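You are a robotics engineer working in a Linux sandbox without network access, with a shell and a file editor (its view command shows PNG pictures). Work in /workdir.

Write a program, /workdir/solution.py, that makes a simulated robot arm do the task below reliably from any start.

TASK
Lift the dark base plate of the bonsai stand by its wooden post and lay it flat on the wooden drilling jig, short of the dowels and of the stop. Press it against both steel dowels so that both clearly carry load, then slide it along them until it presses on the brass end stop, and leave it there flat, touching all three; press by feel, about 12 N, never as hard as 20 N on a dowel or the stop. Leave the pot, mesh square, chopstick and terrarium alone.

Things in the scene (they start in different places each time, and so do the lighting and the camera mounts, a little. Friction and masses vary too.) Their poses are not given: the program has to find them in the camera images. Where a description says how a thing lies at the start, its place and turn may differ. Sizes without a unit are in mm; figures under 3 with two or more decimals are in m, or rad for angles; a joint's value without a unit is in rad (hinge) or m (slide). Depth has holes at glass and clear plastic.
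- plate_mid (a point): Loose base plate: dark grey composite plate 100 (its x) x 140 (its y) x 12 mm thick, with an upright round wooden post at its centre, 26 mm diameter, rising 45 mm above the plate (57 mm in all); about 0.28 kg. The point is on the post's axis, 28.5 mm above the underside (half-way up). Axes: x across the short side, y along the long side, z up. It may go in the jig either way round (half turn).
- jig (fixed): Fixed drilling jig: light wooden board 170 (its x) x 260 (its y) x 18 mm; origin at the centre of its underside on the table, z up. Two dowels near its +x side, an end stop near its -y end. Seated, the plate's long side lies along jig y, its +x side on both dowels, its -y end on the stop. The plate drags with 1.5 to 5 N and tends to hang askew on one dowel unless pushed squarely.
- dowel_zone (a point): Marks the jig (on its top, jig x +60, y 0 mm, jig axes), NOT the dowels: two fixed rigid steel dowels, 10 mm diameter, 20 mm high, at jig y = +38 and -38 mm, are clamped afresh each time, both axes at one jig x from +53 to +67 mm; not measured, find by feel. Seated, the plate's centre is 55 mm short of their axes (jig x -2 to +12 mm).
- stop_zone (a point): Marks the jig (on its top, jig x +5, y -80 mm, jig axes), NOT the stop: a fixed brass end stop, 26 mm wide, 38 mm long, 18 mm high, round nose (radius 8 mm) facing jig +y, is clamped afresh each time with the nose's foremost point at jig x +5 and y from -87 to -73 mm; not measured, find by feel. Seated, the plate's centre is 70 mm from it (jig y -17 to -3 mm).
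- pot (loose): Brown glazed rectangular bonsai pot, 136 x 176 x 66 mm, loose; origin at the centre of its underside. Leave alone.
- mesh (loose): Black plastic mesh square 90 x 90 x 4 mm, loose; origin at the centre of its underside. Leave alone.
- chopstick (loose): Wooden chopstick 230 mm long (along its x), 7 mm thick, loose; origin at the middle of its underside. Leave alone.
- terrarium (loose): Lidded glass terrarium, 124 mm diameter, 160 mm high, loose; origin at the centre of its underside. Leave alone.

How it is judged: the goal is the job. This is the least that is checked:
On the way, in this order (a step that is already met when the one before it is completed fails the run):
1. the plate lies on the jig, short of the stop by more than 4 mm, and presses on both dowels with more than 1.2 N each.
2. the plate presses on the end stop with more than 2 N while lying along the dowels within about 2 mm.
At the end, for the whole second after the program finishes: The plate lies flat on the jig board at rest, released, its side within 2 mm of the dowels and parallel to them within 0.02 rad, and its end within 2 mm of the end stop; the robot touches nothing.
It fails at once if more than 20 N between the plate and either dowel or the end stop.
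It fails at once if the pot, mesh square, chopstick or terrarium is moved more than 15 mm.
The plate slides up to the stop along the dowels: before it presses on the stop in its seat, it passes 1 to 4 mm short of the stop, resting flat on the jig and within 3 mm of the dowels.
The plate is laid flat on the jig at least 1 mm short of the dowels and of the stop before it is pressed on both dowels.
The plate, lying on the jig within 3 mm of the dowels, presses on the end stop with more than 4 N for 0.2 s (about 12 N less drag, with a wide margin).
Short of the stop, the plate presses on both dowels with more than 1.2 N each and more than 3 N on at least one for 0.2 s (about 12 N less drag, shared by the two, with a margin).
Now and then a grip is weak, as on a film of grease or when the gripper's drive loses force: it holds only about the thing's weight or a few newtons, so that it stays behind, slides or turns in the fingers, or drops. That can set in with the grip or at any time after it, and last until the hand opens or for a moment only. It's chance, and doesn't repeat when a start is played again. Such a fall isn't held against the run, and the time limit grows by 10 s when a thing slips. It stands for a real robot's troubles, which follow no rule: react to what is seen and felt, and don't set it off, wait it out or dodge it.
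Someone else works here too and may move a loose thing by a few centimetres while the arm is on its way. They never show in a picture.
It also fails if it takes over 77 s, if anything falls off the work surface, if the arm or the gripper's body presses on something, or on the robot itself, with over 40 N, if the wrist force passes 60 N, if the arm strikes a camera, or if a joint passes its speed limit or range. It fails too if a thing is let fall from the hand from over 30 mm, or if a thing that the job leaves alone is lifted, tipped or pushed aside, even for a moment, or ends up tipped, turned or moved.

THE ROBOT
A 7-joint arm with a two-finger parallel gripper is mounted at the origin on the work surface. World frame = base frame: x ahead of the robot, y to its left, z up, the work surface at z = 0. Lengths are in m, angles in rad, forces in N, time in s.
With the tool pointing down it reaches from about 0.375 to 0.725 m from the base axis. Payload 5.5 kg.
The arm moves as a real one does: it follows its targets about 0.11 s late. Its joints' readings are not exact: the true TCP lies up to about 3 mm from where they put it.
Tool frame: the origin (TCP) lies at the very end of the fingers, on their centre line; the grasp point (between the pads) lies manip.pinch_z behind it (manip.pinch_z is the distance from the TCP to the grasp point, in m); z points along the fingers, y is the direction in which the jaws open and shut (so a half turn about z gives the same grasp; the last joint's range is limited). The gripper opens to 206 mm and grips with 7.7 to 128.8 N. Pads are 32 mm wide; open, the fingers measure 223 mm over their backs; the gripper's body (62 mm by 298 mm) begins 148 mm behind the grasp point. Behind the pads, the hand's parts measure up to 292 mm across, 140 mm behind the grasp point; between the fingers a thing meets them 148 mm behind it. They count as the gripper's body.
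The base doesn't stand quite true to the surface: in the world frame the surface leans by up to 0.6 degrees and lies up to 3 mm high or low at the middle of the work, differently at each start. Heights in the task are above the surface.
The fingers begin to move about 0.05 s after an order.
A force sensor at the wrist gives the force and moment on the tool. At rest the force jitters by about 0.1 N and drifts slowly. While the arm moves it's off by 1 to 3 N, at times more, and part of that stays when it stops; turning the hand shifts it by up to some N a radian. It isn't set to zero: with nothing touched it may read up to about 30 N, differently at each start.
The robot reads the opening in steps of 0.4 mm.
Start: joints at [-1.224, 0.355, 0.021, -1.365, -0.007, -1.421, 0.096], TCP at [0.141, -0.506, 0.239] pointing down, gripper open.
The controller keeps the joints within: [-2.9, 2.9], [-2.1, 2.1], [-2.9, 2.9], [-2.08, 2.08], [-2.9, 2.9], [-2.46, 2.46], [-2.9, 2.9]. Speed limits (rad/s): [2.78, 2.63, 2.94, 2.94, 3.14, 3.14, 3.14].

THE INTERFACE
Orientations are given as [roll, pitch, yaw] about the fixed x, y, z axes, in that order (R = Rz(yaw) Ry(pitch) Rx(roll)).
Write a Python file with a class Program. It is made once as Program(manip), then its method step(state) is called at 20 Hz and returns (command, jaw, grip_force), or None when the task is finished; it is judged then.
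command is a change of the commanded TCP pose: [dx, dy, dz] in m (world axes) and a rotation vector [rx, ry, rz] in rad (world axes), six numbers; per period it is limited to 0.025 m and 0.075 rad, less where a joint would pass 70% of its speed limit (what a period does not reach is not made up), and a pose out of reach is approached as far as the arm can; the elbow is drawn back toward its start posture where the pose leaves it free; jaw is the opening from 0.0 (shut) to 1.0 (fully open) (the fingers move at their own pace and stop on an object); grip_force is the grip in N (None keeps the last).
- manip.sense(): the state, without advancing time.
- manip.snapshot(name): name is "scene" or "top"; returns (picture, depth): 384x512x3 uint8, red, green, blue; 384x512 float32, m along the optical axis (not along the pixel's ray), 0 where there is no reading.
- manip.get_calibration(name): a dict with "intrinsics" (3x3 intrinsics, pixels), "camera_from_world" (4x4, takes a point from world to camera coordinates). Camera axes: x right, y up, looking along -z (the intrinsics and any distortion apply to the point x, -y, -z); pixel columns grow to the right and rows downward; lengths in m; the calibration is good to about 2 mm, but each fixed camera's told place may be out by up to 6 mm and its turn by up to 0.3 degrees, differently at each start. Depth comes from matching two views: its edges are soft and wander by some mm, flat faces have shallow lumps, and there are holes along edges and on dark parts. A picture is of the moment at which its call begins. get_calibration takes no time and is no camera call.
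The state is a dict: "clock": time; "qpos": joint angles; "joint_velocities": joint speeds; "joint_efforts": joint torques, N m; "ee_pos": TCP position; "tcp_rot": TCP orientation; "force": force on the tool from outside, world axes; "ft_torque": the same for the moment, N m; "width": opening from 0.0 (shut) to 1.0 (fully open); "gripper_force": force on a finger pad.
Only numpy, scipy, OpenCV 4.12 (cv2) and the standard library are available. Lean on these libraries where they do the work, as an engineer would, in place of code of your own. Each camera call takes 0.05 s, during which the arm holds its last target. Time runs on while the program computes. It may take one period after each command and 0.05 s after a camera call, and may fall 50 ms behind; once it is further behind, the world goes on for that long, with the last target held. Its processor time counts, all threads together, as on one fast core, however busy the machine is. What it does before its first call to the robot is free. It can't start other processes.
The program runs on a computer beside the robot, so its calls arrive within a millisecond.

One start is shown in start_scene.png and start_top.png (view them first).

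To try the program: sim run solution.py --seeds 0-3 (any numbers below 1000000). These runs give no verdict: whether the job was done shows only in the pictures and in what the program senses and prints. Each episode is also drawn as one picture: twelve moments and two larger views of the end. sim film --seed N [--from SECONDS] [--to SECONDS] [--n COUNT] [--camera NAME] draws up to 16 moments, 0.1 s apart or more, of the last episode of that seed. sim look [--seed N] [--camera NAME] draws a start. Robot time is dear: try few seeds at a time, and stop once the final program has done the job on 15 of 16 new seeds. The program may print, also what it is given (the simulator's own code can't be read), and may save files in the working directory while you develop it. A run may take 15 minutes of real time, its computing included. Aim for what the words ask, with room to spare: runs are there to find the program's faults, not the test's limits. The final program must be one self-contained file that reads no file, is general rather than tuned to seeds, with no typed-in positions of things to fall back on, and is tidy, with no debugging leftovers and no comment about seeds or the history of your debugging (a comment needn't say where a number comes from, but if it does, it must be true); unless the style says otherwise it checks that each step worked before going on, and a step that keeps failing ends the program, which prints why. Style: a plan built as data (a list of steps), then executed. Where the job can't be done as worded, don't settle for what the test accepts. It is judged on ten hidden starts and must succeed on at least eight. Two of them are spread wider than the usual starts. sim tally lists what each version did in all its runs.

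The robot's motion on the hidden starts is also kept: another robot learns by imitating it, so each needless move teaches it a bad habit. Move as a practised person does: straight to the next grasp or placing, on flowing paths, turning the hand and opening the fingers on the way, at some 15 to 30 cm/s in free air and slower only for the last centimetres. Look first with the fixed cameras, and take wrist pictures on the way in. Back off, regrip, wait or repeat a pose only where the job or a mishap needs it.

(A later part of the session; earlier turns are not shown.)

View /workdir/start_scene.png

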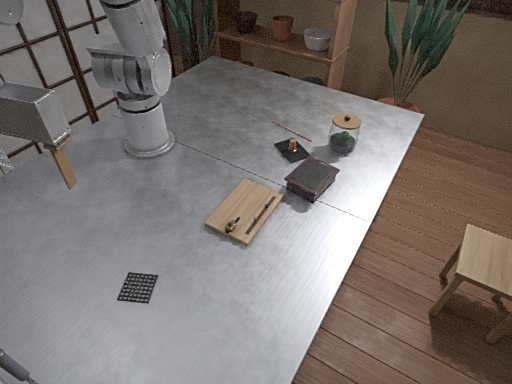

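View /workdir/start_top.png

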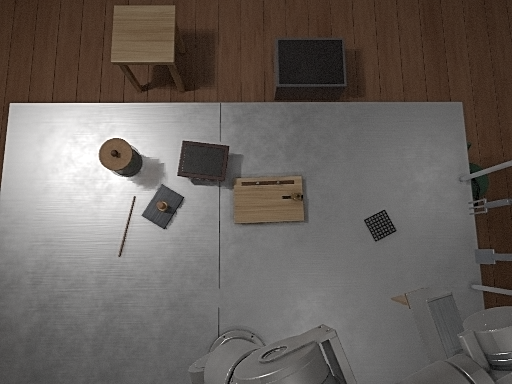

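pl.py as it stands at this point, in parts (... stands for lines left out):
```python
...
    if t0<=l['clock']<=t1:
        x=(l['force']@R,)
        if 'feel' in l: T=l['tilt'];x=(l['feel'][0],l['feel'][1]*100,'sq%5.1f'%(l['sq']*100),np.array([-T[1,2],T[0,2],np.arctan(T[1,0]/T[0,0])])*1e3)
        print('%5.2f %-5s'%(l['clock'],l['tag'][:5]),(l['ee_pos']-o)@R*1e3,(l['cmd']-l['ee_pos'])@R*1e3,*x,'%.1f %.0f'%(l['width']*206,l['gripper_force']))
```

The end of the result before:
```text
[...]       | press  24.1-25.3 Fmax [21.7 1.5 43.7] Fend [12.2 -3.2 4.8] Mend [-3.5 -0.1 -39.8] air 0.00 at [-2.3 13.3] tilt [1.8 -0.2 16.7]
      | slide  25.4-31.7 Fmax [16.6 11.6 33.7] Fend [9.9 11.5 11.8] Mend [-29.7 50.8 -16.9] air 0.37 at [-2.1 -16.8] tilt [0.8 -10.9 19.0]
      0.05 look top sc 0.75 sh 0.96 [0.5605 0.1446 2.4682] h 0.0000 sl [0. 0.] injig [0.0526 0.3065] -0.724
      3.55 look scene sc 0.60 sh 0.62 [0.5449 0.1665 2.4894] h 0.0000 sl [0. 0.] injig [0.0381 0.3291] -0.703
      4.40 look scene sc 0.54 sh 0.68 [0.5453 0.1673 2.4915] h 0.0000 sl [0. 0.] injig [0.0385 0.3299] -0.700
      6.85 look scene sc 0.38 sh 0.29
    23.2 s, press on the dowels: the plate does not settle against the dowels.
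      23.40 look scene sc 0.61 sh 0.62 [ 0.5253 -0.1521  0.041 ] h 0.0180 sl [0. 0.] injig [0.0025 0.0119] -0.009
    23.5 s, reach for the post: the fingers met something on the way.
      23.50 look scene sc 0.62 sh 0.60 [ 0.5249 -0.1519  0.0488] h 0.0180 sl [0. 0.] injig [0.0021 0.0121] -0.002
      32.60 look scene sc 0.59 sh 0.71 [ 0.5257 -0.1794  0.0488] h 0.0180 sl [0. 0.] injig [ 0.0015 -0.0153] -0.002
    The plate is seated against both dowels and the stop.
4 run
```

```bash
cd /workdir; sed -i "s/'%.1f %.0f'%(l\['width'\]/(Ro.from_rotvec(l['cR'])*Ro.from_euler('xyz',l['tcp_rot']).inv()).as_rotvec()@R*1e3,'%.1f %.0f'%(l['width']/" pl.py; python3 pl.py 83905576 8.6 14 3; python3 pl.py 83905576 22.9 25.6 1
```

```bash
cd /workdir; python3 pl.py 83905561 10 20.5 2;
```

```bash
cd /workdir; cat > vi.py <<'E'
import pickle,sys
from solution import *
def loadi(n):
    f=open('logs/%s.img'%n,'rb');d=[]
    while 1:
        try: e=pickle.load(f)
        except Exception: return d
        c=Camera.__new__(Camera);vars(c).update(e['cam']);e['c']=c;d.append(e)
if __name__=='__main__':
  T=[]
  for n in sys.argv[1:]:
    for e in [e for e in loadi(n) if e['c'].name=='scene' and e['tcp'][1]<0][:4]:
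        c=e['c'];jig=e['args'][0];h=0.03 if not e['args'][3] else e['tcp'][2]-.014-(0.01 if n.endswith('61') else 0)
        g=np.moveaxis(np.mgrid[-110:111,-130:131],0,-1)*.001
        xy=jig[:2]+g@rot2(jig[2]).T
        a=c.sample(c.lightness,xy,h)[0];b=c.sample(c.greyness,xy,h)[0]
        _,dp,seen=c.sample(c.greyness,xy,h)
        T.append(np.hstack([np.clip((a-3.2)*110,0,255),np.clip(-b*150+50,0,255),np.clip((dp-seen)*4000+128,0,255)*(seen>0)]))
  if len(T)%2:T.append(T[0]*0)
  cv2.imwrite('t.png',np.vstack([np.hstack(T[i:i+2]) for i in range(0,len(T),2)]).astype(np.uint8))
E
python3 vi.py 83905561 83900070 83895495 83905576
```

View /workdir/t.png

```text
 8.65 lay f [ -14.9   10.9   45.3] [   0.6    0.2   -0.2] [   0.0    0.2    0.0] [  -6.5    1.6    0.6] sq -0.6 [  -0.7    0.6   -0.1] [   0.7   -0.6    0.1] 25.6 20
 8.80 lay f [ -14.3   10.8   45.3] [   0.1    0.4   -0.6] [  -0.1    0.4    0.0] [ -12.0   -4.5    0.7] sq -1.0 [  -1.0    0.0   -0.0] [   1.0   -0.0    0.1] 25.6 20
 8.95 lay f [ -14.4   10.8   45.0] [   0.2    0.3   -0.6] [   0.2    0.4    2.4] [  -7.3   -1.8   -0.1] sq -2.2 [  -0.9    0.4   -0.1] [   0.9   -0.4    0.1] 25.6 20
 9.10 lay f [ -14.3   10.7   45.0] [   0.1    0.4   -0.5] [  -1.4    1.3    6.1] [ -12.1    0.0    1.1] sq -3.8 [  -1.0    0.3   -0.1] [   1.0   -0.3    0.1] 25.6 20
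 9.25 press [ -14.2   10.6   45.0] [   1.0    0.5   -0.5] [  -2.3    0.9    7.3] [  -8.8  -10.0    1.7] sq -0.5 [  -1.1    0.1   -0.1] [   1.1   -0.1    0.2] 25.3 40
 9.40 press [ -12.6   10.4   45.0] [   0.5    0.7   -0.5] [  -2.1    0.1    6.9] [   2.7   -2.7    0.8] sq  2.3 [  -1.6   -1.2   -0.2] [   1.6    1.2    0.2] 25.3 40
 9.55 press [ -10.6   10.2   45.0] [  -0.5    0.9   -0.5] [  -2.4    0.2    8.6] [   2.7    1.2    1.8] sq  3.4 [  -1.9   -2.9   -0.1] [   1.9    2.9    0.1] 25.3 40
 9.70 press [  -8.9   10.1   44.9] [  -1.1    1.0   -0.5] [  -2.5    0.1    7.8] [   3.7   -3.3    1.0] sq  2.9 [  -2.2   -4.3   -0.0] [   2.2    4.3    0.1] 25.3 40
 9.85 press [  -8.5   10.1   45.0] [  -0.5    1.0   -0.5] [  -1.2   -1.1    6.0] [   3.3   -0.8    0.1] sq  6.9 [  -2.0   -3.0    0.0] [   2.0    3.0    0.5] 25.3 40
10.00 press [  -8.2   10.4   44.9] [   0.3    0.7   -0.4] [  -1.8   -0.9    6.9] [   2.1   -6.4    1.1] sq  7.5 [  -1.5   -1.4    0.4] [   1.5    1.4    0.7] 25.3 40
10.15 press [  -7.6   10.6   44.9] [   0.7    0.5   -0.4] [  -2.0   -0.4    7.3] [   0.4   -5.4    0.3] sq  4.6 [  -1.1   -0.5    0.9] [   1.1    0.5    0.4] 25.3 40
10.30 press [  -6.7   10.8   44.9] [   0.9    0.3   -0.4] [  -2.2   -0.4    7.4] [   9.3  -10.8    0.2] sq  4.5 [  -1.0   -0.2    1.3] [   1.0    0.2    0.2] 25.3 40
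10.45 press [  -5.7   10.8   44.9] [   0.9    0.3   -0.4] [  -2.5    0.1    7.1] [  -1.1  -18.4    0.9] sq  3.2 [  -1.0   -0.1    1.5] [   1.0    0.1    0.1] 25.3 40
10.60 press [  -4.6   10.7   44.9] [   0.9    0.4   -0.4] [  -2.2    0.3    7.0] [  -5.3  -11.1    0.8] sq  1.8 [  -1.0   -0.0    1.5] [   1.0    0.0    0.0] 25.3 40
10.75 press [  -3.6   10.7   44.9] [   0.9    0.4   -0.4] [  -1.9    0.0    6.5] [   0.3   -3.8    1.3] sq  3.2 [  -1.0   -0.0    1.5] [   1.0    0.0    0.1] 25.3 40
10.90 press [  -2.9   10.7   44.9] [   1.2    0.4   -0.4] [  -4.3    0.3    8.9] [   2.5  -13.0    0.9] sq  4.0 [  -0.9    0.7    1.5] [   0.9   -0.7    0.2] 25.3 40
11.05 press [  -2.8   10.6   44.8] [   1.7    0.5   -0.3] [  -6.7   -0.2    9.6] [  -1.5  -16.6    3.9] sq 11.8 [  -0.9    2.1    1.5] [   0.9   -2.1    1.0] 25.3 40
11.20 press [  -2.6   10.4   44.8] [   1.9    0.7   -0.2] [  -7.2   -0.8    9.2] [  -2.7  -14.4    5.3] sq 16.6 [  -1.0    2.7    2.2] [   1.0   -2.7    2.3] 25.3 40
11.35 press [  -2.6   10.4   44.7] [   2.2    0.7   -0.1] [  -8.6   -0.6    9.1] [  -2.6  -22.2    2.9] sq 14.7 [  -1.0    3.3    4.0] [   0.9   -3.3    2.6] 25.3 40
11.50 press [  -2.6   10.4   44.6] [   2.4    0.7   -0.0] [  -9.5   -0.3    9.3] [  -4.9  -25.8    2.9] sq 14.5 [  -0.8    3.9    6.0] [   0.8   -3.9    2.4] 25.3 40
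11.65 press [  -2.5   10.5   44.6] [   2.5    0.6   -0.0] [ -10.0   -0.4    9.3] [  -0.1  -28.8    2.3] sq 14.5 [  -0.8    4.2    7.7] [   0.7   -4.2    2.6] 25.3 40
11.80 press [  -2.5   10.5   44.5] [   2.6    0.6    0.0] [ -10.5   -0.2    9.3] [  -2.9  -31.8    2.1] sq 14.2 [  -0.7    4.5    9.6] [   0.7   -4.5    2.6] 25.3 40
11.95 press [  -2.5   10.5   44.5] [   2.7    0.6    0.1] [ -10.5   -0.3    9.3] [  -2.2  -25.0    1.4] sq 13.8 [  -0.7    4.7   11.5] [   0.6   -4.7    2.5] 25.3 40
12.10 press [  -2.5   10.5   44.5] [   2.8    0.6    0.1] [ -11.0   -0.3    9.5] [   1.2  -31.4    2.1] sq 15.2 [  -0.6    4.9   13.3] [   0.6   -4.9    2.6] 25.3 40
12.25 press [  -2.5   10.5   44.5] [   2.9    0.6    0.1] [ -10.9   -0.3    9.4] [  -0.1  -25.3    1.9] sq 14.8 [  -0.6    5.0   15.1] [   0.6   -5.0    2.7] 25.3 40
12.40 press [  -2.5   10.5   44.5] [   2.9    0.6    0.1] [ -11.1   -0.4    9.5] [   2.0  -27.1    1.5] sq 15.1 [  -0.6    5.1   17.0] [   0.6   -5.1    2.7] 25.3 40
12.55 press [  -2.5   10.5   44.5] [   3.0    0.6    0.1] [ -11.4   -0.4    9.1] [  -1.2  -33.6    1.1] sq 14.7 [  -0.6    5.2   18.9] [   0.6   -5.2    2.7] 25.3 40
12.70 press [  -2.5   10.5   44.5] [   3.0    0.6    0.1] [ -11.5   -0.2    9.2] [  -1.9  -32.4    0.8] sq 13.9 [  -0.6    5.2   20.8] [   0.5   -5.2    2.7] 25.3 40
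12.85 press [  -2.5   10.5   44.4] [   3.0    0.6    0.1] [ -11.5   -0.3    9.1] [   1.7  -30.0    0.6] sq 14.1 [  -0.5    5.3   22.6] [   0.5   -5.3    2.7] 25.3 40
13.00 press [  -2.4   10.5   44.4] [   3.0    0.6    0.2] [ -11.5   -0.1    8.9] [  -3.4  -29.7    1.8] sq 14.3 [  -0.5    5.3   24.5] [   0.5   -5.3    2.5] 25.3 40
13.15 press [  -2.5   10.5   44.4] [   3.1    0.6    0.2] [ -11.6   -0.1    8.9] [  -4.0  -29.2    0.8] sq 13.5 [  -0.5    5.4   26.1] [   0.5   -5.4    2.4] 25.3 40
13.30 press [  -2.4   10.5   44.4] [   3.1    0.6    0.2] [ -11.6   -0.2    9.0] [  -2.1  -31.0    1.1] sq 14.2 [  -0.5    5.4   27.7] [   0.5   -5.4    2.5] 25.3 40
13.45 press [  -2.4   10.5   44.4] [   3.1    0.6    0.2] [ -11.9    0.0    9.0] [  -5.4  -32.3    1.1] sq 13.4 [  -0.5    5.4   29.5] [   0.5   -5.4    2.6] 25.3 40
13.60 press [  -2.4   10.5   44.4] [   3.1    0.6    0.2] [ -11.8    0.1    8.8] [  -6.1  -28.3    1.1] sq 13.0 [  -0.5    5.4   31.2] [   0.5   -5.4    2.3] 25.3 40
13.75 press [  -2.4   10.5   44.4] [   3.1    0.6    0.2] [ -12.0    0.1    9.1] [  -4.3  -29.8    1.5] sq 13.7 [  -0.5    5.4   32.8] [   0.5   -5.4    2.4] 25.3 40
13.90 press [  -2.4   10.5   44.4] [   3.0    0.6    0.2] [ -12.0    0.1    9.0] [  -4.7  -31.8    1.1] sq 13.2 [  -0.5    5.4   34.4] [   0.5   -5.4    2.5] 25.3 40
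22.90 press [  -1.7   10.7   44.2] [   4.6    0.4    0.3] [ -13.0   -0.1    7.4] [ -13.3  -18.8    2.9] sq 17.2 [   0.5    5.1  152.2] [  -0.2   -8.2    2.7] 25.3 40
22.95 press [  -1.7   10.7   44.2] [   4.5    0.4    0.3] [ -13.5   -0.2    8.0] [ -11.6  -12.2    3.9] sq 19.0 [   0.5    5.0  152.6] [  -0.2   -8.2    3.2] 25.3 40
23.00 press [  -1.7   10.7   44.2] [   4.5    0.4    0.3] [ -13.3   -0.5    7.6] [  -7.7  -14.9    3.9] sq 20.5 [   0.5    5.0  153.2] [  -0.2   -8.2    3.8] 25.3 40
23.05 press [  -1.7   10.7   44.2] [   4.5    0.4    0.3] [ -13.0   -0.6    7.6] [  -7.0  -12.0    0.7] sq 17.4 [   0.5    5.0  153.9] [  -0.2   -8.2    3.9] 25.3 40
23.10 press [  -1.7   10.7   44.2] [   4.5    0.4    0.3] [ -12.9   -0.7    7.3] [ -15.9  -18.2    0.3] sq 17.5 [   0.5    5.0  154.8] [  -0.2   -8.2    3.8] 25.3 40
23.15 press [  -1.7   10.7   44.2] [   4.4    0.4    0.3] [ -12.4   -1.0    7.1] [ -12.6  -10.9   -1.8] sq 16.3 [   0.5    5.0  155.7] [  -0.2   -8.2    3.7] 25.3 40
23.20 let g [  -1.7   10.7   44.2] [   0.0    0.0    0.0] [  -6.0   -1.9    4.0] [  -0.0    0.0   -0.0] 25.3 40
23.25 let g [  -1.7   10.7   44.2] [  -0.0   -0.0    0.0] [  -6.0   -1.6    4.0] [   0.0    0.0   -0.7] 25.3 40
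23.30 let g [  -1.4   10.7   44.3] [  -0.3    0.0   -0.1] [   5.7   -0.7   -0.4] [   0.1    0.4   -0.7] 31.0 0
23.35 let g [  -1.2   10.6   44.4] [  -0.5    0.1   -0.2] [   6.0   -0.6    0.0] [   0.3    0.7   -0.8] 41.3 0
23.40 reach [  -1.1   10.6   44.5] [   0.1    0.3   -0.4] [   6.3   -0.7    0.1] [   0.9    0.4  -11.8] 50.5 0
23.50 reach [  -1.1   10.5   44.6] [   0.6    0.3   -0.2] [   6.3   -0.6   -0.1] [   0.6   -0.5  -13.6] 55.5 0
23.60 reach [  -0.7   10.5   44.6] [   1.1    0.8   -0.5] [   6.2   -0.6   -0.0] [   2.9   -2.4  -63.7] 55.9 0
23.65 reach [  -0.4   10.5   44.6] [   1.6    1.3   -0.8] [   6.4   -0.8    0.4] [   5.1   -4.0 -108.4] 55.9 0
23.70 reach [   0.0   11.0   44.6] [   1.8    1.1   -1.0] [   5.9   -0.7    0.5] [   4.5   -3.8  -98.8] 55.9 0
23.75 grip  [   0.5   11.8   44.4] [   1.3    0.3   -0.9] [   6.3   -0.2    0.2] [   2.0   -2.3  -59.7] 55.9 0
23.80 grip  [   1.0   11.8   44.3] [   0.9    0.3   -0.8] [   6.2    0.0   -0.1] [   1.0   -1.3  -28.1] 55.9 0
23.85 grip  [   1.3   11.2   44.3] [   0.5    0.9   -0.7] [   6.0   -0.8    0.3] [   1.7   -1.0  -11.5] 50.5 0
23.90 grip  [   1.5   10.9   44.2] [   0.3    1.2   -0.6] [   6.3   -1.2    0.5] [   2.4   -1.1   -4.9] 40.2 0
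23.95 grip  [  -0.3   11.2   43.9] [   2.2    1.0   -0.3] [ -39.0   -6.6   21.1] [   1.7   -4.8   -2.1] 29.1 21
24.00 grip  [  -2.4   12.0   43.9] [   4.3    0.2   -0.4] [  -6.2    2.1    4.5] [   0.2   -9.3   -1.1] 25.6 20
24.05 press [  -2.4   11.9   43.9] [   4.3    0.2   -0.4] [ -12.0    1.3    8.1] [   1.1   -4.0   27.3] sq 35.3 [   0.0    0.0   -1.7] [   0.2   -9.3    2.4] 25.6 20
24.10 press [  -2.5   11.9   43.9] [   4.3    0.2   -0.3] [ -13.4    1.4    8.9] [   0.9  -13.5   33.0] sq 41.9 [   0.0    0.0   -1.8] [   0.2   -9.3    5.5] 25.3 40
24.15 press [  -2.5   11.9   43.9] [   4.2    0.2   -0.4] [ -13.4    1.5    8.7] [  -2.5  -12.3   32.9] sq 41.4 [   0.0    0.0   -1.7] [   0.1   -9.3    8.5] 25.3 40
24.20 press [  -2.5   11.9   43.9] [   4.2    0.2   -0.3] [ -13.3    1.5    8.7] [  -1.1   -7.7   31.8] sq 40.2 [   0.0    0.0   -1.7] [   0.1   -9.3   11.4] 25.3 40
24.25 press [  -2.5   11.9   43.9] [   4.2    0.2   -0.3] [ -13.1    1.5    8.5] [  -4.9  -11.6   23.1] sq 31.2 [   0.0    0.0    0.2] [   0.1   -9.3   12.0] 25.3 40
24.30 press [  -2.4   12.0   43.9] [   4.0    0.1   -0.3] [ -16.3   -3.8   11.4] [   3.1  -22.7   12.5] sq 51.3 [   0.1    0.0    2.4] [   0.1   -9.3   12.8] 25.3 40
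24.35 press [  -2.4   12.1   43.9] [   3.8    0.0   -0.2] [ -18.8   -7.1   14.3] [   5.0  -19.3    3.0] sq 61.2 [   0.2    0.1    4.5] [  -0.0   -9.3   13.6] 25.3 40
24.40 press [  -2.4   12.1   43.9] [   3.5    0.0    0.0] [ -19.2   -4.1   19.1] [   5.5  -30.2   -6.9] sq 36.8 [   0.3    0.1    6.8] [  -0.1   -9.4   14.4] 25.3 40
24.45 press [  -2.4   12.1   43.8] [   3.3    0.0    0.4] [ -18.6   -3.6   31.2] [  15.4  -26.4  -18.2] sq 22.2 [   0.3    0.2    9.3] [  -0.1   -9.5   13.1] 25.3 40
24.50 press [  -2.4   12.1   43.8] [   2.9    0.0    0.8] [ -21.2   -1.3   43.1] [   7.8  -32.2  -27.8] sq  4.3 [   0.3    0.4   12.0] [  -0.0   -9.7   10.5] 25.3 40
24.55 press [  -2.4   12.1   43.7] [   2.6    0.0    1.2] [ -21.7   -1.0   43.7] [   8.8  -32.4  -35.9] sq -4.6 [   0.3    0.4   14.0] [  -0.1   -9.7    8.4] 25.3 40
24.60 press [  -2.4   12.1   43.8] [   2.5    0.0    1.5] [ -13.9   -5.1   25.8] [  14.6  -13.7  -39.1] sq  3.5 [   0.4    0.2   15.1] [  -0.1   -9.5    7.3] 25.3 40
24.65 press [  -2.5   12.2   43.9] [   2.8   -0.1    1.4] [  -7.0   -5.3   13.1] [   9.6    0.5  -36.1] sq -0.9 [   0.6    0.2   15.8] [  -0.3   -9.4    6.7] 25.3 40
24.70 press [  -2.5   12.6   43.9] [   3.1   -0.4    1.4] [  -5.7   -3.7    8.3] [  10.8    3.4  -36.1] sq-10.4 [   0.9    0.1   16.4] [  -0.6   -9.4    5.7] 25.3 40
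24.75 press [  -2.5   12.9   43.9] [   3.1   -0.8    1.4] [  -8.3   -4.1   10.2] [   3.0   -9.8  -39.2] sq -7.9 [   1.3    0.1   16.9] [  -0.9   -9.4    5.1] 25.3 40
24.80 press [  -2.5   13.1   43.9] [   3.1   -0.9    1.5] [ -11.3   -5.6   13.9] [   9.8  -15.6  -40.9] sq  2.0 [   1.4    0.1   17.1] [  -1.1   -9.4    4.8] 25.3 40
24.85 press [  -2.5   13.1   43.9] [   3.1   -1.0    1.6] [ -11.5   -5.6   14.3] [   9.6  -15.7  -40.4] sq  2.7 [   1.4    0.1   17.1] [  -1.1   -9.4    4.8] 25.3 40
24.90 press [  -2.5   13.1   43.9] [   3.1   -0.9    1.7] [ -10.8   -2.6   14.9] [   2.5  -13.7  -39.4] sq-12.3 [   1.5    0.1   17.0] [  -1.1   -9.4    4.4] 25.3 40
24.95 press [  -2.5   13.1   43.9] [   3.1   -1.0    1.9] [ -12.5   -3.8   17.9] [   6.3  -15.0  -39.9] sq -4.4 [   1.6    0.1   17.0] [  -1.2   -9.4    4.4] 25.3 40
25.00 press [  -2.5   13.1   43.8] [   3.1   -0.9    2.2] [ -13.9   -1.5   20.9] [   3.4  -22.1  -39.7] sq-13.8 [   1.5    0.2   17.2] [  -1.2   -9.5    3.7] 25.3 40
25.05 press [  -2.4   13.1   43.9] [   3.0   -0.9    2.4] [ -14.9   -1.8   18.3] [  -1.3  -22.4  -38.3] sq -9.7 [   1.5    0.2   17.3] [  -1.2   -9.5    3.3] 25.3 40
25.10 press [  -2.4   13.1   43.9] [   2.9   -0.9    2.3] [ -14.5   -2.9    9.3] [  -4.0  -17.0  -40.2] sq -6.9 [   1.6    0.1   17.4] [  -1.2   -9.3    3.1] 25.3 40
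25.15 press [  -2.4   13.1   44.0] [   2.8   -0.9    2.2] [ -13.9   -2.9    6.7] [  -3.3   -3.2  -40.7] sq -7.8 [   1.6   -0.1   17.4] [  -1.2   -9.2    2.9] 25.3 40
25.20 press [  -2.3   13.1   44.0] [   2.7   -1.0    2.2] [ -13.2   -3.3    4.9] [  -1.6   -3.5  -39.6] sq -5.6 [   1.6   -0.2   17.0] [  -1.3   -9.0    3.1] 25.3 40
25.25 press [  -2.4   13.1   44.0] [   2.8   -1.0    2.2] [ -10.8   -3.3    3.5] [  -5.1    7.3  -39.8] sq -8.9 [   1.7   -0.2   16.8] [  -1.3   -9.0    3.1] 25.3 40
25.30 press [  -2.4   13.2   44.0] [   2.8   -1.1    2.2] [ -11.0   -3.4    4.0] [  -3.9   -0.9  -39.2] sq -7.7 [   1.8   -0.2   16.7] [  -1.5   -9.1    3.0] 25.3 40
25.35 slide [  -2.4   13.3   44.0] [   2.7   -1.5    2.2] [ -11.5   -3.8    4.7] [   2.0   -0.2  -39.0] sq -4.9 [   1.9   -0.2   16.5] [  -1.6   -9.1    3.2] 25.3 40
25.40 slide [  -2.4   13.3   44.0] [   2.7   -1.9    2.2] [ -11.9   -3.8    5.2] [  -1.1   -4.5  -37.9] sq -2.8 [   2.0   -0.2   16.3] [  -1.6   -9.1    3.4] 25.3 40
25.45 slide [  -2.4   13.3   44.0] [   2.6   -2.2    2.2] [ -12.1   -1.6    5.9] [  -4.4   -5.1  -37.0] sq-13.1 [   2.1   -0.2   16.2] [  -1.7   -9.1    3.5] 25.3 40
25.50 slide [  -2.4   13.3   43.9] [   2.5   -2.5    2.2] [ -13.3    0.5    7.3] [  -6.6  -14.4  -34.5] sq-19.5 [   2.3   -0.2   16.0] [  -1.9   -9.1    3.7] 25.3 40
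25.55 slide [  -2.4   13.2   43.9] [   2.3   -2.7    2.3] [ -14.7    3.4    9.9] [ -13.1  -18.3  -30.4] sq-27.8 [   2.5   -0.2   15.8] [  -2.2   -9.1    3.9] 25.3 40
25.60 slide [  -2.4   13.2   43.9] [   2.1   -2.8    2.4] [ -16.4    6.7   15.4] [ -16.1  -23.9  -28.5] sq-40.3 [   2.8   -0.2   15.5] [  -2.5   -9.0    4.2] 25.3 40
```

```text
10.02 lay f [ -13.9   10.5   44.2] [   0.0    0.4   -1.0] [  -0.1   -0.2    0.5] [   6.4   -5.2    1.0] sq  2.3 [   1.0    0.3   -0.0] [  -1.0   -0.3    0.0] 25.6 20
10.12 lay f [ -13.8   10.5   43.9] [  -0.1    0.4   -0.2] [  -2.6    1.8   14.2] [  -5.1   13.4   -0.6] sq -6.8 [   1.0    0.1   -0.0] [  -1.0   -0.1    0.0] 25.6 20
10.22 lay f [ -13.6   10.4   44.1] [  -0.3    0.4   -0.5] [  -0.5   -0.0    2.0] [   1.0    5.6   -0.4] sq  0.3 [   0.9   -0.3   -0.0] [  -0.9    0.3    0.0] 25.6 20
10.32 lay f [ -13.6   10.4   44.1] [  -0.3    0.4   -0.6] [   0.0   -0.2    2.5] [   4.8   12.2    0.3] sq  1.2 [   1.0   -0.4   -0.0] [  -1.0    0.4    0.1] 25.6 20
10.42 lay f [ -13.5   10.4   44.0] [  -0.4    0.4   -0.6] [  -0.2    0.1    4.4] [  -0.0   16.5   -0.2] sq -0.6 [   1.0   -0.4   -0.0] [  -1.0    0.9    0.1] 25.6 20
10.52 lay f [ -13.4   10.4   44.0] [  -0.5    0.4   -0.5] [  -1.5    0.4    6.8] [  -4.8   12.5    0.6] sq -0.0 [   0.9   -0.5   -0.1] [  -0.9    1.0    0.1] 25.6 20
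10.62 press [ -13.1   10.4   44.0] [  -0.1    0.5   -0.5] [  -1.8    0.2    7.9] [  -2.9   19.5    0.0] sq  0.7 [   0.9   -0.9   -0.1] [  -0.9    1.3    0.1] 25.3 40
10.72 press [ -12.5   10.3   44.0] [   0.0    0.5   -0.5] [  -1.9    0.1    8.5] [  -0.7   22.8   -1.0] sq  0.6 [   0.8   -1.5   -0.1] [  -0.8    2.1    0.2] 25.3 40
10.82 press [ -11.1   10.3   44.0] [  -0.6    0.5   -0.5] [  -1.9   -0.1    7.8] [   3.2   28.5   -0.8] sq  1.9 [   0.8   -2.7   -0.1] [  -0.8    3.9    0.2] 25.3 40
10.92 press [  -9.6   10.3   43.9] [  -1.5    0.5   -0.5] [  -1.9    0.2    8.2] [  -5.6   43.6   -1.0] sq -0.2 [   0.8   -4.1   -0.1] [  -0.8    7.3    0.2] 25.3 40
11.02 press [  -8.6   10.3   43.9] [  -1.8    0.6   -0.5] [  -1.6    0.1    6.9] [  -4.7   38.0   -0.2] sq  0.8 [   0.7   -3.8   -0.2] [  -0.7   10.0    0.3] 25.3 40
11.12 press [  -8.5   10.3   43.9] [  -1.2    0.5   -0.5] [  -1.8   -0.7    6.7] [   4.1    4.1    0.4] sq  6.0 [   0.8    0.1   -0.2] [  -0.8    6.6    0.3] 25.3 40
11.22 press [  -7.9   10.4   43.9] [  -1.1    0.5   -0.5] [  -2.6   -0.3    9.0] [  -4.3  -16.0   -0.9] sq  3.4 [   1.0    2.9   -0.1] [  -1.0    3.8    0.3] 25.3 40
11.32 press [  -7.2   10.3   43.9] [  -1.1    0.5   -0.5] [  -2.6   -0.3   10.1] [   5.2  -14.4   -0.2] sq  4.1 [   0.8    3.3    0.2] [  -0.8    3.4   -0.0] 25.3 40
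11.42 press [  -6.8   10.3   43.9] [  -0.7    0.5   -0.5] [  -2.5   -0.2    8.9] [   5.6  -16.6    0.6] sq  4.0 [   0.8    3.7    0.0] [  -0.8    3.0    0.2] 25.3 40
11.52 press [  -6.2   10.3   43.9] [  -0.7    0.5   -0.5] [  -2.3    0.0    8.7] [  -3.4  -13.9   -0.2] sq  2.0 [   0.8    3.7    0.1] [  -0.8    3.0    0.1] 25.3 40
11.62 press [  -5.5   10.4   43.9] [  -0.7    0.5   -0.5] [  -2.3    0.1    8.8] [  -3.8  -15.0   -1.2] sq  0.9 [   0.8    3.6    0.1] [  -0.8    3.1    0.1] 25.3 40
11.72 press [  -4.7   10.4   43.9] [  -0.7    0.5   -0.5] [  -2.1    0.1    8.9] [  -3.4   -7.6   -0.3] sq  1.4 [   0.8    3.6    0.2] [  -0.8    3.1    0.1] 25.3 40
11.82 press [  -4.1   10.4   43.9] [  -0.7    0.5   -0.5] [  -2.0    0.1    8.8] [  -2.9   -4.8    0.4] sq  2.1 [   0.8    3.6    0.1] [  -0.8    3.1    0.1] 25.3 40
11.92 press [  -3.4   10.4   43.9] [  -0.7    0.5   -0.5] [  -1.7    0.2    9.0] [  -6.9    3.6   -1.0] sq -0.5 [   0.8    3.6    0.1] [  -0.8    3.1    0.1] 25.3 40
12.02 press [  -2.7   10.4   43.9] [  -0.7    0.5   -0.5] [  -1.9   -0.0    8.6] [  -1.2   -2.3   -0.2] sq  1.9 [   0.8    3.6    0.1] [  -0.8    3.1    0.1] 25.3 40
12.12 press [  -2.0   10.4   43.9] [  -0.7    0.5   -0.5] [  -1.9    0.2    8.9] [  -6.6   -0.7    0.6] sq  1.4 [   0.8    3.6    0.1] [  -0.8    3.1    0.1] 25.3 40
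12.22 press [  -1.3   10.4   43.9] [  -0.7    0.5   -0.5] [  -2.2    0.2    8.9] [  -7.2  -11.0   -0.5] sq  0.8 [   0.8    3.6    0.2] [  -0.8    3.1    0.1] 25.3 40
12.32 press [  -0.6   10.4   43.9] [  -0.7    0.5   -0.5] [  -2.2    0.4    8.8] [ -11.9  -12.9   -0.2] sq  0.3 [   0.8    3.6    0.1] [  -0.8    3.1    0.1] 25.3 40
12.42 press [   0.1   10.4   43.9] [  -0.7    0.5   -0.5] [  -2.6    0.2    8.8] [  -8.2  -23.0   -0.3] sq  1.3 [   0.8    3.6    0.1] [  -0.8    3.1    0.1] 25.3 40
12.52 press [   0.8   10.3   43.9] [  -0.7    0.5   -0.5] [  -2.0    0.4    8.8] [ -13.0   -5.3   -1.4] sq -1.3 [   0.8    3.6    0.1] [  -0.8    3.1    0.1] 25.3 40
12.62 press [   1.5   10.4   43.9] [  -0.7    0.5   -0.5] [  -2.1    0.3    9.2] [ -10.6   -7.9   -0.2] sq  0.3 [   0.8    3.6    0.1] [  -0.8    3.1    0.1] 25.3 40
12.72 press [   2.2   10.3   43.9] [  -0.7    0.5   -0.5] [  -2.2    0.3    8.7] [  -8.7  -10.8   -0.3] sq  0.7 [   0.8    3.6    0.1] [  -0.8    3.1    0.1] 25.3 40
12.82 press [   2.9   10.4   43.9] [  -0.7    0.5   -0.5] [  -2.0    0.3    8.8] [ -10.5   -6.7   -0.7] sq -0.2 [   0.8    3.6    0.1] [  -0.8    3.1    0.1] 25.3 40
12.92 press [   3.6   10.4   43.9] [  -0.7    0.5   -0.5] [  -2.1   -0.0    8.9] [  -1.1   -6.4   -0.5] sq  1.7 [   0.8    3.6    0.1] [  -0.8    3.1    0.1] 25.3 40
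13.02 press [   4.3   10.4   43.9] [  -0.7    0.5   -0.5] [  -1.7    0.0    9.0] [  -2.4    3.6    0.0] sq  1.6 [   0.8    3.6    0.1] [  -0.8    3.1    0.1] 25.3 40
13.12 press [   4.9   10.3   43.9] [  -0.6    0.5   -0.5] [  -4.3    0.5   11.3] [  -7.5  -10.0    0.5] sq  2.3 [   0.8    4.0    0.2] [  -0.8    2.7    0.1] 25.3 40
13.22 press [   4.9   10.3   43.9] [  -0.3    0.5   -0.4] [  -6.6    0.8   13.7] [  -5.7  -23.2    3.9] sq  7.0 [   0.8    5.2    0.1] [  -0.8    1.5    0.2] 25.3 40
13.32 press [   5.0   10.2   43.9] [  -0.1    0.6   -0.3] [  -7.8    0.5   13.7] [   0.5  -28.0    8.2] sq 13.6 [   0.7    6.0    0.4] [  -0.7    0.7    0.8] 25.3 40
13.42 press [   5.0   10.2   43.9] [   0.1    0.7   -0.2] [  -8.4    0.5   12.4] [  -3.5  -41.9   11.5] sq 17.7 [   0.6    6.5    1.1] [  -0.6    0.2    1.8] 25.3 40
13.52 press [   5.1   10.1   43.9] [   0.2    0.7   -0.2] [  -8.8    0.2   11.7] [  -7.4  -46.3   11.6] sq 19.8 [   0.5    6.8    2.3] [  -0.5   -0.7    2.6] 25.3 40
13.62 press [   5.1   10.0   43.9] [   0.3    0.8   -0.2] [  -7.7   -0.1   10.4] [  -2.5  -40.1   10.1] sq 18.5 [   0.4    6.8    4.1] [  -0.4   -1.5    3.0] 25.3 40
13.72 press [   5.1   10.0   43.9] [   0.7    0.9   -0.2] [  -6.1   -0.7    8.5] [   1.3  -35.7    5.8] sq 15.3 [   0.3    6.8    6.1] [  -0.4   -2.1    2.5] 25.3 40
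13.82 press [   5.1    9.9   43.9] [   1.2    0.9   -0.2] [  -4.5   -0.9    7.3] [   2.2  -24.9    2.0] sq 11.1 [   0.3    6.7    7.8] [  -0.3   -2.6    1.6] 25.3 40
13.92 press [   5.1   10.0   43.9] [   1.7    0.9   -0.3] [  -5.1   -2.1    6.2] [   6.0  -31.1   -0.1] sq 15.5 [   0.4    6.7    8.8] [  -0.5   -4.1    2.0] 25.3 40
14.02 press [   5.3   10.0   44.0] [   2.0    0.8   -0.3] [  -5.0   -1.9    4.6] [   1.4  -19.8    2.8] sq 17.2 [   0.6    6.4    9.9] [  -0.6   -4.5    2.8] 25.3 40
14.12 press [   5.2   10.2   44.0] [   2.6    0.7   -0.4] [  -4.0   -1.7    4.1] [   2.9  -13.8   -0.7] sq 11.8 [   0.8    6.4   11.5] [  -0.8   -4.9    2.2] 25.3 40
14.22 press [   5.3   10.2   43.9] [   2.8    0.6   -0.3] [ -11.1   -1.7   11.3] [   0.8  -40.0   -5.8] sq 14.1 [   0.8    6.6   12.7] [  -0.8   -5.6    1.9] 25.3 40
14.32 press [   5.3   10.2   43.8] [   2.4    0.6    0.4] [ -18.0    0.3   21.0] [  -7.2  -59.9   -8.6] sq  8.5 [   0.8    6.6   13.3] [  -0.9   -5.6    1.6] 25.3 40
14.42 press [   5.3   10.2   43.9] [   2.3    0.6    0.7] [ -13.5    0.1   15.9] [ -10.0  -48.4  -10.2] sq  3.1 [   0.9    6.6   13.8] [  -0.9   -5.6    1.1] 25.3 40
14.52 press [   5.3   10.2   43.9] [   2.3    0.6    0.8] [ -10.3   -1.0   11.5] [  -1.1  -44.3  -10.9] sq  4.6 [   0.8    6.5   14.2] [  -0.9   -5.7    0.9] 25.3 40
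14.62 press [   5.3   10.2   43.9] [   2.6    0.6    0.7] [  -8.1   -1.5    9.1] [   2.5  -35.3  -11.0] sq  4.9 [   0.8    6.5   14.4] [  -0.9   -5.9    0.8] 25.3 40
14.72 press [   5.3   10.2   44.0] [   2.6    0.6    0.7] [ -10.6   -1.4    8.1] [   3.2  -27.6  -10.6] sq  7.4 [   0.9    6.3   14.4] [  -0.9   -5.7    1.1] 25.3 40
14.82 press [   5.4   10.2   44.0] [   2.6    0.6    0.6] [ -10.5   -1.5    6.7] [   0.6  -23.7  -12.5] sq  5.7 [   0.9    6.2   14.6] [  -1.0   -5.6    1.2] 25.3 40
14.92 press [   5.4   10.2   44.1] [   2.6    0.6    0.6] [ -11.2   -1.5    6.1] [   3.3  -13.9  -13.1] sq  6.3 [   0.9    6.1   14.8] [  -1.0   -5.5    1.2] 25.3 40
15.02 press [   5.4   10.2   44.1] [   2.6    0.6    0.5] [ -11.5   -1.6    5.2] [   3.1  -17.6  -13.8] sq  6.0 [   0.9    6.0   15.0] [  -1.0   -5.4    1.2] 25.3 40
15.12 press [   5.5   10.2   44.2] [   2.6    0.6    0.5] [ -11.4   -1.6    4.4] [   3.3   -8.7  -14.6] sq  5.4 [   0.9    6.0   15.2] [  -1.0   -5.3    1.2] 25.3 40
15.22 slide [   5.5   10.2   44.2] [   2.6    0.3    0.4] [ -11.2   -1.7    3.4] [   2.5   -4.9  -14.8] sq  5.6 [   0.9    5.9   15.3] [  -1.0   -5.3    1.1] 25.3 40
15.32 slide [   5.5   10.2   44.2] [   2.5   -0.4    0.2] [ -10.6   -1.5    2.7] [   5.5    1.6  -16.2] sq  2.4 [   1.0    5.8   15.6] [  -1.1   -5.2    0.8] 25.3 40
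15.42 slide [   5.4   10.2   44.1] [   2.4   -1.1    0.2] [ -11.5   -0.8    5.0] [   6.3  -16.3  -17.9] sq -1.8 [   1.2    5.9   16.3] [  -1.3   -5.3    0.1] 25.3 40
15.52 slide [   5.4   10.2   44.0] [   2.2   -1.8    0.4] [ -13.2    0.4    9.0] [   5.5  -31.1  -19.5] sq -7.8 [   1.4    6.1   17.1] [  -1.5   -5.4   -0.6] 25.3 40
15.62 slide [   5.4   10.1   44.0] [   2.1   -2.5    0.4] [ -10.6    0.9    7.3] [  -0.6  -16.4  -23.0] sq-16.3 [   1.6    6.0   17.9] [  -1.7   -5.4   -1.5] 25.3 40
15.72 slide [   5.3   10.1   44.0] [   2.2   -3.1    0.4] [  -8.9    1.3    6.0] [  -6.3  -11.3  -25.1] sq-22.4 [   1.8    6.0   18.8] [  -1.9   -5.3   -2.4] 25.3 40
15.82 slide [   5.3   10.1   44.0] [   2.1   -3.8    0.3] [ -10.0    1.6    5.7] [  -4.9  -11.7  -27.9] sq-25.6 [   1.9    5.9   19.7] [  -2.0   -5.3   -3.3] 25.3 40
15.92 slide [   5.4   10.1   44.1] [   1.9   -4.4    0.3] [ -11.2    2.1    5.2] [  -7.1  -11.1  -30.5] sq-29.5 [   2.1    5.8   20.6] [  -2.2   -5.1   -4.1] 25.3 40
16.02 slide [   5.4   10.1   44.1] [   1.9   -5.0    0.2] [ -10.4    2.4    4.4] [  -9.5   -9.9  -33.0] sq-34.5 [   2.2    5.7   21.4] [  -2.3   -5.1   -5.0] 25.3 40
16.12 slide [   5.4   10.0   44.1] [   1.8   -5.6    0.2] [ -10.7    3.0    5.3] [ -12.7   -9.8  -34.5] sq-38.4 [   2.3    5.7   22.2] [  -2.5   -5.1   -5.8] 25.3 40
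16.22 slide [   5.3   10.0   43.9] [   1.7   -6.0    0.4] [ -13.1    4.9   10.3] [ -13.6  -30.7  -35.3] sq-46.4 [   2.6    6.0   22.8] [  -2.7   -5.3   -6.3] 25.3 40
16.32 slide [   5.3    9.7   43.9] [   1.6   -6.1    0.4] [ -11.6    4.7    9.3] [ -16.3  -31.7  -35.1] sq-47.0 [   2.9    5.9   22.9] [  -3.0   -5.2   -6.5] 25.3 40
16.42 slide [   5.2    9.2   44.0] [   1.6   -6.1    0.3] [  -9.6    3.4    7.2] [  -3.2  -22.1  -29.5] sq-37.4 [   2.7    5.9   23.1] [  -2.8   -5.2   -6.7] 25.3 40
16.52 slide [   5.1    8.6   44.0] [   1.7   -6.0    0.3] [  -7.8    3.1    5.6] [ -15.7  -13.8  -23.7] sq-32.6 [   2.5    5.8   23.3] [  -2.6   -5.1   -6.9] 25.3 40
16.62 slide [   5.1    8.0   44.0] [   1.7   -6.0    0.3] [  -6.8    2.4    3.9] [  -9.3   -5.8  -20.7] sq-27.3 [   2.4    5.8   23.5] [  -2.5   -5.1   -7.0] 25.3 40
16.72 slide [   5.2    7.3   44.1] [   1.6   -5.9    0.0] [  -7.3    2.3    1.8] [ -18.2   -1.3  -23.7] sq-29.7 [   2.2    5.5   23.4] [  -2.4   -4.8   -6.9] 25.3 40
16.82 slide [   5.1    6.6   44.0] [   1.7   -5.9    0.1] [  -8.6    3.5    6.2] [ -14.8  -12.8  -22.4] sq-34.0 [   2.2    5.7   23.4] [  -2.3   -5.0   -6.9] 25.3 40
16.92 slide [   5.1    6.3   43.9] [   1.6   -5.9    0.2] [ -10.7    4.4    9.8] [ -14.4  -22.9  -24.8] sq-40.0 [   2.5    5.7   23.2] [  -2.6   -5.0   -6.8] 25.3 40
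17.02 slide [   5.2    5.9   43.9] [   1.5   -6.1    0.2] [  -9.9    4.1    8.5] [ -13.1  -17.3  -26.5] sq-41.0 [   2.7    5.5   23.2] [  -2.9   -4.8   -6.7] 25.3 40
17.12 slide [   5.1    5.4   43.9] [   1.5   -6.0    0.2] [  -9.1    3.9    7.9] [ -16.0  -15.6  -24.0] sq-38.3 [   2.6    5.5   23.3] [  -2.8   -4.8   -6.8] 25.3 40
17.22 slide [   5.1    4.9   43.9] [   1.5   -6.0    0.2] [  -9.5    3.9    7.7] [ -12.4  -17.6  -24.4] sq-38.9 [   2.5    5.4   23.4] [  -2.7   -4.7   -6.9] 25.3 40
17.32 slide [   5.1    4.4   43.9] [   1.5   -6.0    0.2] [ -10.0    4.0    8.3] [  -8.9  -18.9  -24.5] sq-40.0 [   2.5    5.4   23.4] [  -2.6   -4.7   -6.9] 25.3 40
17.42 slide [   5.2    3.9   43.9] [   1.4   -5.9    0.2] [  -9.9    3.8    7.9] [  -6.2  -20.0  -24.4] sq-39.5 [   2.4    5.3   23.5] [  -2.5   -4.6   -7.0] 25.3 40
17.52 slide [   5.1    3.4   43.9] [   1.4   -5.9    0.2] [  -9.7    3.6    7.5] [  -4.8  -19.7  -23.1] sq-37.7 [   2.3    5.3   23.6] [  -2.4   -4.6   -7.1] 25.3 40
17.62 slide [   5.1    2.8   43.9] [   1.4   -5.9    0.2] [  -9.8    3.7    7.3] [  -6.3  -21.5  -22.5] sq-38.1 [   2.2    5.2   23.6] [  -2.4   -4.5   -7.1] 25.3 40
17.72 slide [   5.1    2.3   43.9] [   1.3   -5.8    0.2] [ -10.3    3.8    7.6] [ -11.9  -34.7  -21.6] sq-38.0 [   2.2    5.1   23.6] [  -2.3   -4.5   -7.1] 25.3 40
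17.82 slide [   5.1    2.0   43.9] [   1.3   -6.1    0.2] [ -10.1    4.0    8.1] [ -12.0  -29.5  -21.7] sq-39.5 [   2.7    5.0   23.3] [  -2.8   -4.3   -6.9] 25.3 40
17.92 slide [   5.1    1.5   43.9] [   1.3   -6.0    0.2] [  -9.3    3.9    7.2] [ -18.2  -21.4  -20.8] sq-38.7 [   2.6    5.0   23.4] [  -2.7   -4.3   -6.9] 25.3 40
18.02 slide [   5.1    1.0   43.9] [   1.3   -6.0    0.2] [  -9.4    3.8    7.2] [ -14.2  -22.5  -19.9] sq-37.6 [   2.6    4.9   23.5] [  -2.7   -4.2   -7.0] 25.3 40
18.12 slide [   5.1    0.5   43.9] [   1.2   -5.9    0.2] [  -9.7    4.3    8.1] [ -19.8  -14.1  -20.3] sq-40.9 [   2.5    4.9   23.5] [  -2.6   -4.2   -7.0] 25.3 40
18.22 slide [   5.1    0.0   43.9] [   1.2   -5.9    0.2] [ -10.0    4.0    8.2] [  -9.7  -19.4  -20.6] sq-40.2 [   2.5    4.8   23.5] [  -2.6   -4.1   -7.0] 25.3 40
18.32 slide [   5.1   -0.5   43.8] [   1.1   -5.9    0.2] [  -9.6    3.8    7.8] [  -7.1  -12.0  -20.6] sq-39.6 [   2.4    4.7   23.6] [  -2.5   -4.0   -7.1] 25.3 40
18.42 slide [   5.1   -1.0   43.8] [   1.1   -5.9    0.2] [  -9.6    3.7    7.7] [  -7.3  -17.5  -18.6] sq-38.0 [   2.4    4.7   23.6] [  -2.5   -4.0   -7.1] 25.3 40
18.52 slide [   5.1   -1.5   43.8] [   1.1   -5.9    0.2] [  -9.7    3.8    8.1] [  -8.7  -14.9  -18.5] sq-38.8 [   2.3    4.6   23.6] [  -2.5   -3.9   -7.2] 25.3 40
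18.62 slide [   5.1   -2.0   43.8] [   1.0   -5.9    0.2] [ -10.1    4.0    8.2] [ -11.7  -21.2  -19.1] sq-40.9 [   2.3    4.6   23.7] [  -2.4   -3.9   -7.2] 25.3 40
18.72 slide [   5.1   -2.5   43.8] [   1.0   -5.8    0.2] [  -9.9    3.9    8.0] [  -9.7  -21.3  -18.2] sq-40.1 [   2.3    4.5   23.7] [  -2.4   -3.8   -7.2] 25.3 40
18.82 slide [   5.2   -2.5   43.8] [   0.9   -6.1    0.2] [ -11.1    6.6    9.9] [ -21.4  -26.0  -18.7] sq-54.4 [   3.0    4.4   23.4] [  -3.1   -3.7   -7.0] 25.3 40
18.92 slide [   5.2   -2.5   43.8] [   0.8   -6.3    0.2] [ -10.8    8.0   11.2] [ -22.2  -22.8  -18.2] sq-60.9 [   3.5    4.3   23.4] [  -3.6   -3.6   -6.9] 25.3 40
19.02 slide [   5.1   -2.6   43.8] [   0.7   -6.5    0.3] [ -10.4    8.6   12.3] [ -18.6  -18.9  -19.5] sq-64.8 [   3.8    4.2   23.6] [  -3.9   -3.5   -7.1] 25.3 40
19.12 slide [   5.2   -2.6   43.8] [   0.7   -6.6    0.4] [ -10.1    9.1   13.1] [ -24.4  -17.4  -20.9] sq-68.6 [   3.9    4.2   23.7] [  -4.0   -3.5   -7.3] 25.3 40
19.22 slide [   5.1   -2.6   43.8] [   0.6   -6.7    0.5] [  -9.9    9.6   13.8] [ -28.2  -17.3  -20.5] sq-70.9 [   4.0    4.2   23.8] [  -4.1   -3.5   -7.4] 25.3 40
19.32 slide [   5.1   -2.6   43.8] [   0.6   -6.8    0.7] [  -9.7    9.9   14.4] [ -26.5  -17.7  -21.3] sq-73.1 [   4.1    4.2   23.9] [  -4.3   -3.5   -7.4] 25.3 40
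19.42 slide [   5.1   -2.6   43.8] [   0.6   -6.9    0.8] [ -10.6    9.9   13.9] [ -24.1  -18.6  -20.1] sq-72.3 [   4.2    4.2   24.0] [  -4.4   -3.5   -7.5] 25.3 40
19.52 slide [   5.2   -2.6   43.8] [   0.4   -6.9    0.9] [ -11.5   10.3   13.6] [ -28.9  -20.3  -21.6] sq-75.8 [   4.4    4.1   24.0] [  -4.5   -3.4   -7.5] 25.3 40
19.62 slide [   5.2   -2.6   43.8] [   0.3   -7.0    1.0] [ -11.3   10.4   14.1] [ -29.5  -18.7  -21.8] sq-76.6 [   4.5    4.1   24.1] [  -4.6   -3.4   -7.6] 25.3 40
19.72 slide [   5.1   -2.6   43.8] [   0.2   -7.1    1.2] [ -11.3   10.4   14.6] [ -29.2  -21.0  -22.0] sq-76.7 [   4.5    4.1   24.2] [  -4.7   -3.4   -7.7] 25.3 40
19.82 slide [   5.2   -2.6   43.8] [   0.1   -7.2    1.4] [ -11.2   10.4   15.0] [ -28.2  -20.0  -22.5] sq-76.9 [   4.6    4.1   24.2] [  -4.7   -3.4   -7.8] 25.3 40
19.92 slide [   5.1   -2.6   43.8] [  -0.0   -7.2    1.6] [ -11.0   10.4   15.1] [ -27.9  -17.5  -22.4] sq-77.2 [   4.7    4.1   24.3] [  -4.8   -3.4   -7.8] 25.3 40
20.02 slide [   5.1   -2.6   43.8] [  -0.1   -7.3    1.8] [ -10.9   10.7   15.7] [ -33.0  -18.9  -22.6] sq-78.4 [   4.7    4.1   24.4] [  -4.9   -3.4   -7.9] 25.3 40
20.12 slide [   5.1   -2.6   43.8] [  -0.2   -7.3    2.1] [ -10.9   10.7   16.2] [ -30.7  -23.0  -23.0] sq-79.1 [   4.8    4.1   24.4] [  -4.9   -3.4   -7.9] 25.3 40
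20.22 slide [   5.1   -2.6   43.8] [  -0.3   -7.4    2.4] [ -10.7   10.8   16.5] [ -31.6  -19.0  -23.3] sq-79.6 [   4.9    4.0   24.5] [  -5.0   -3.3   -8.0] 25.3 40
20.32 slide [   5.1   -2.6   43.8] [  -0.3   -7.4    2.7] [ -10.5   10.8   17.0] [ -30.4  -16.5  -24.0] sq-80.5 [   4.9    4.1   24.5] [  -5.1   -3.3   -8.0] 25.3 40
20.42 relea [   5.1   -2.6   43.8] [   0.0    0.0    0.0] [ -10.7    9.2   -6.6] [   0.0    0.0    0.0] 25.3 40
```

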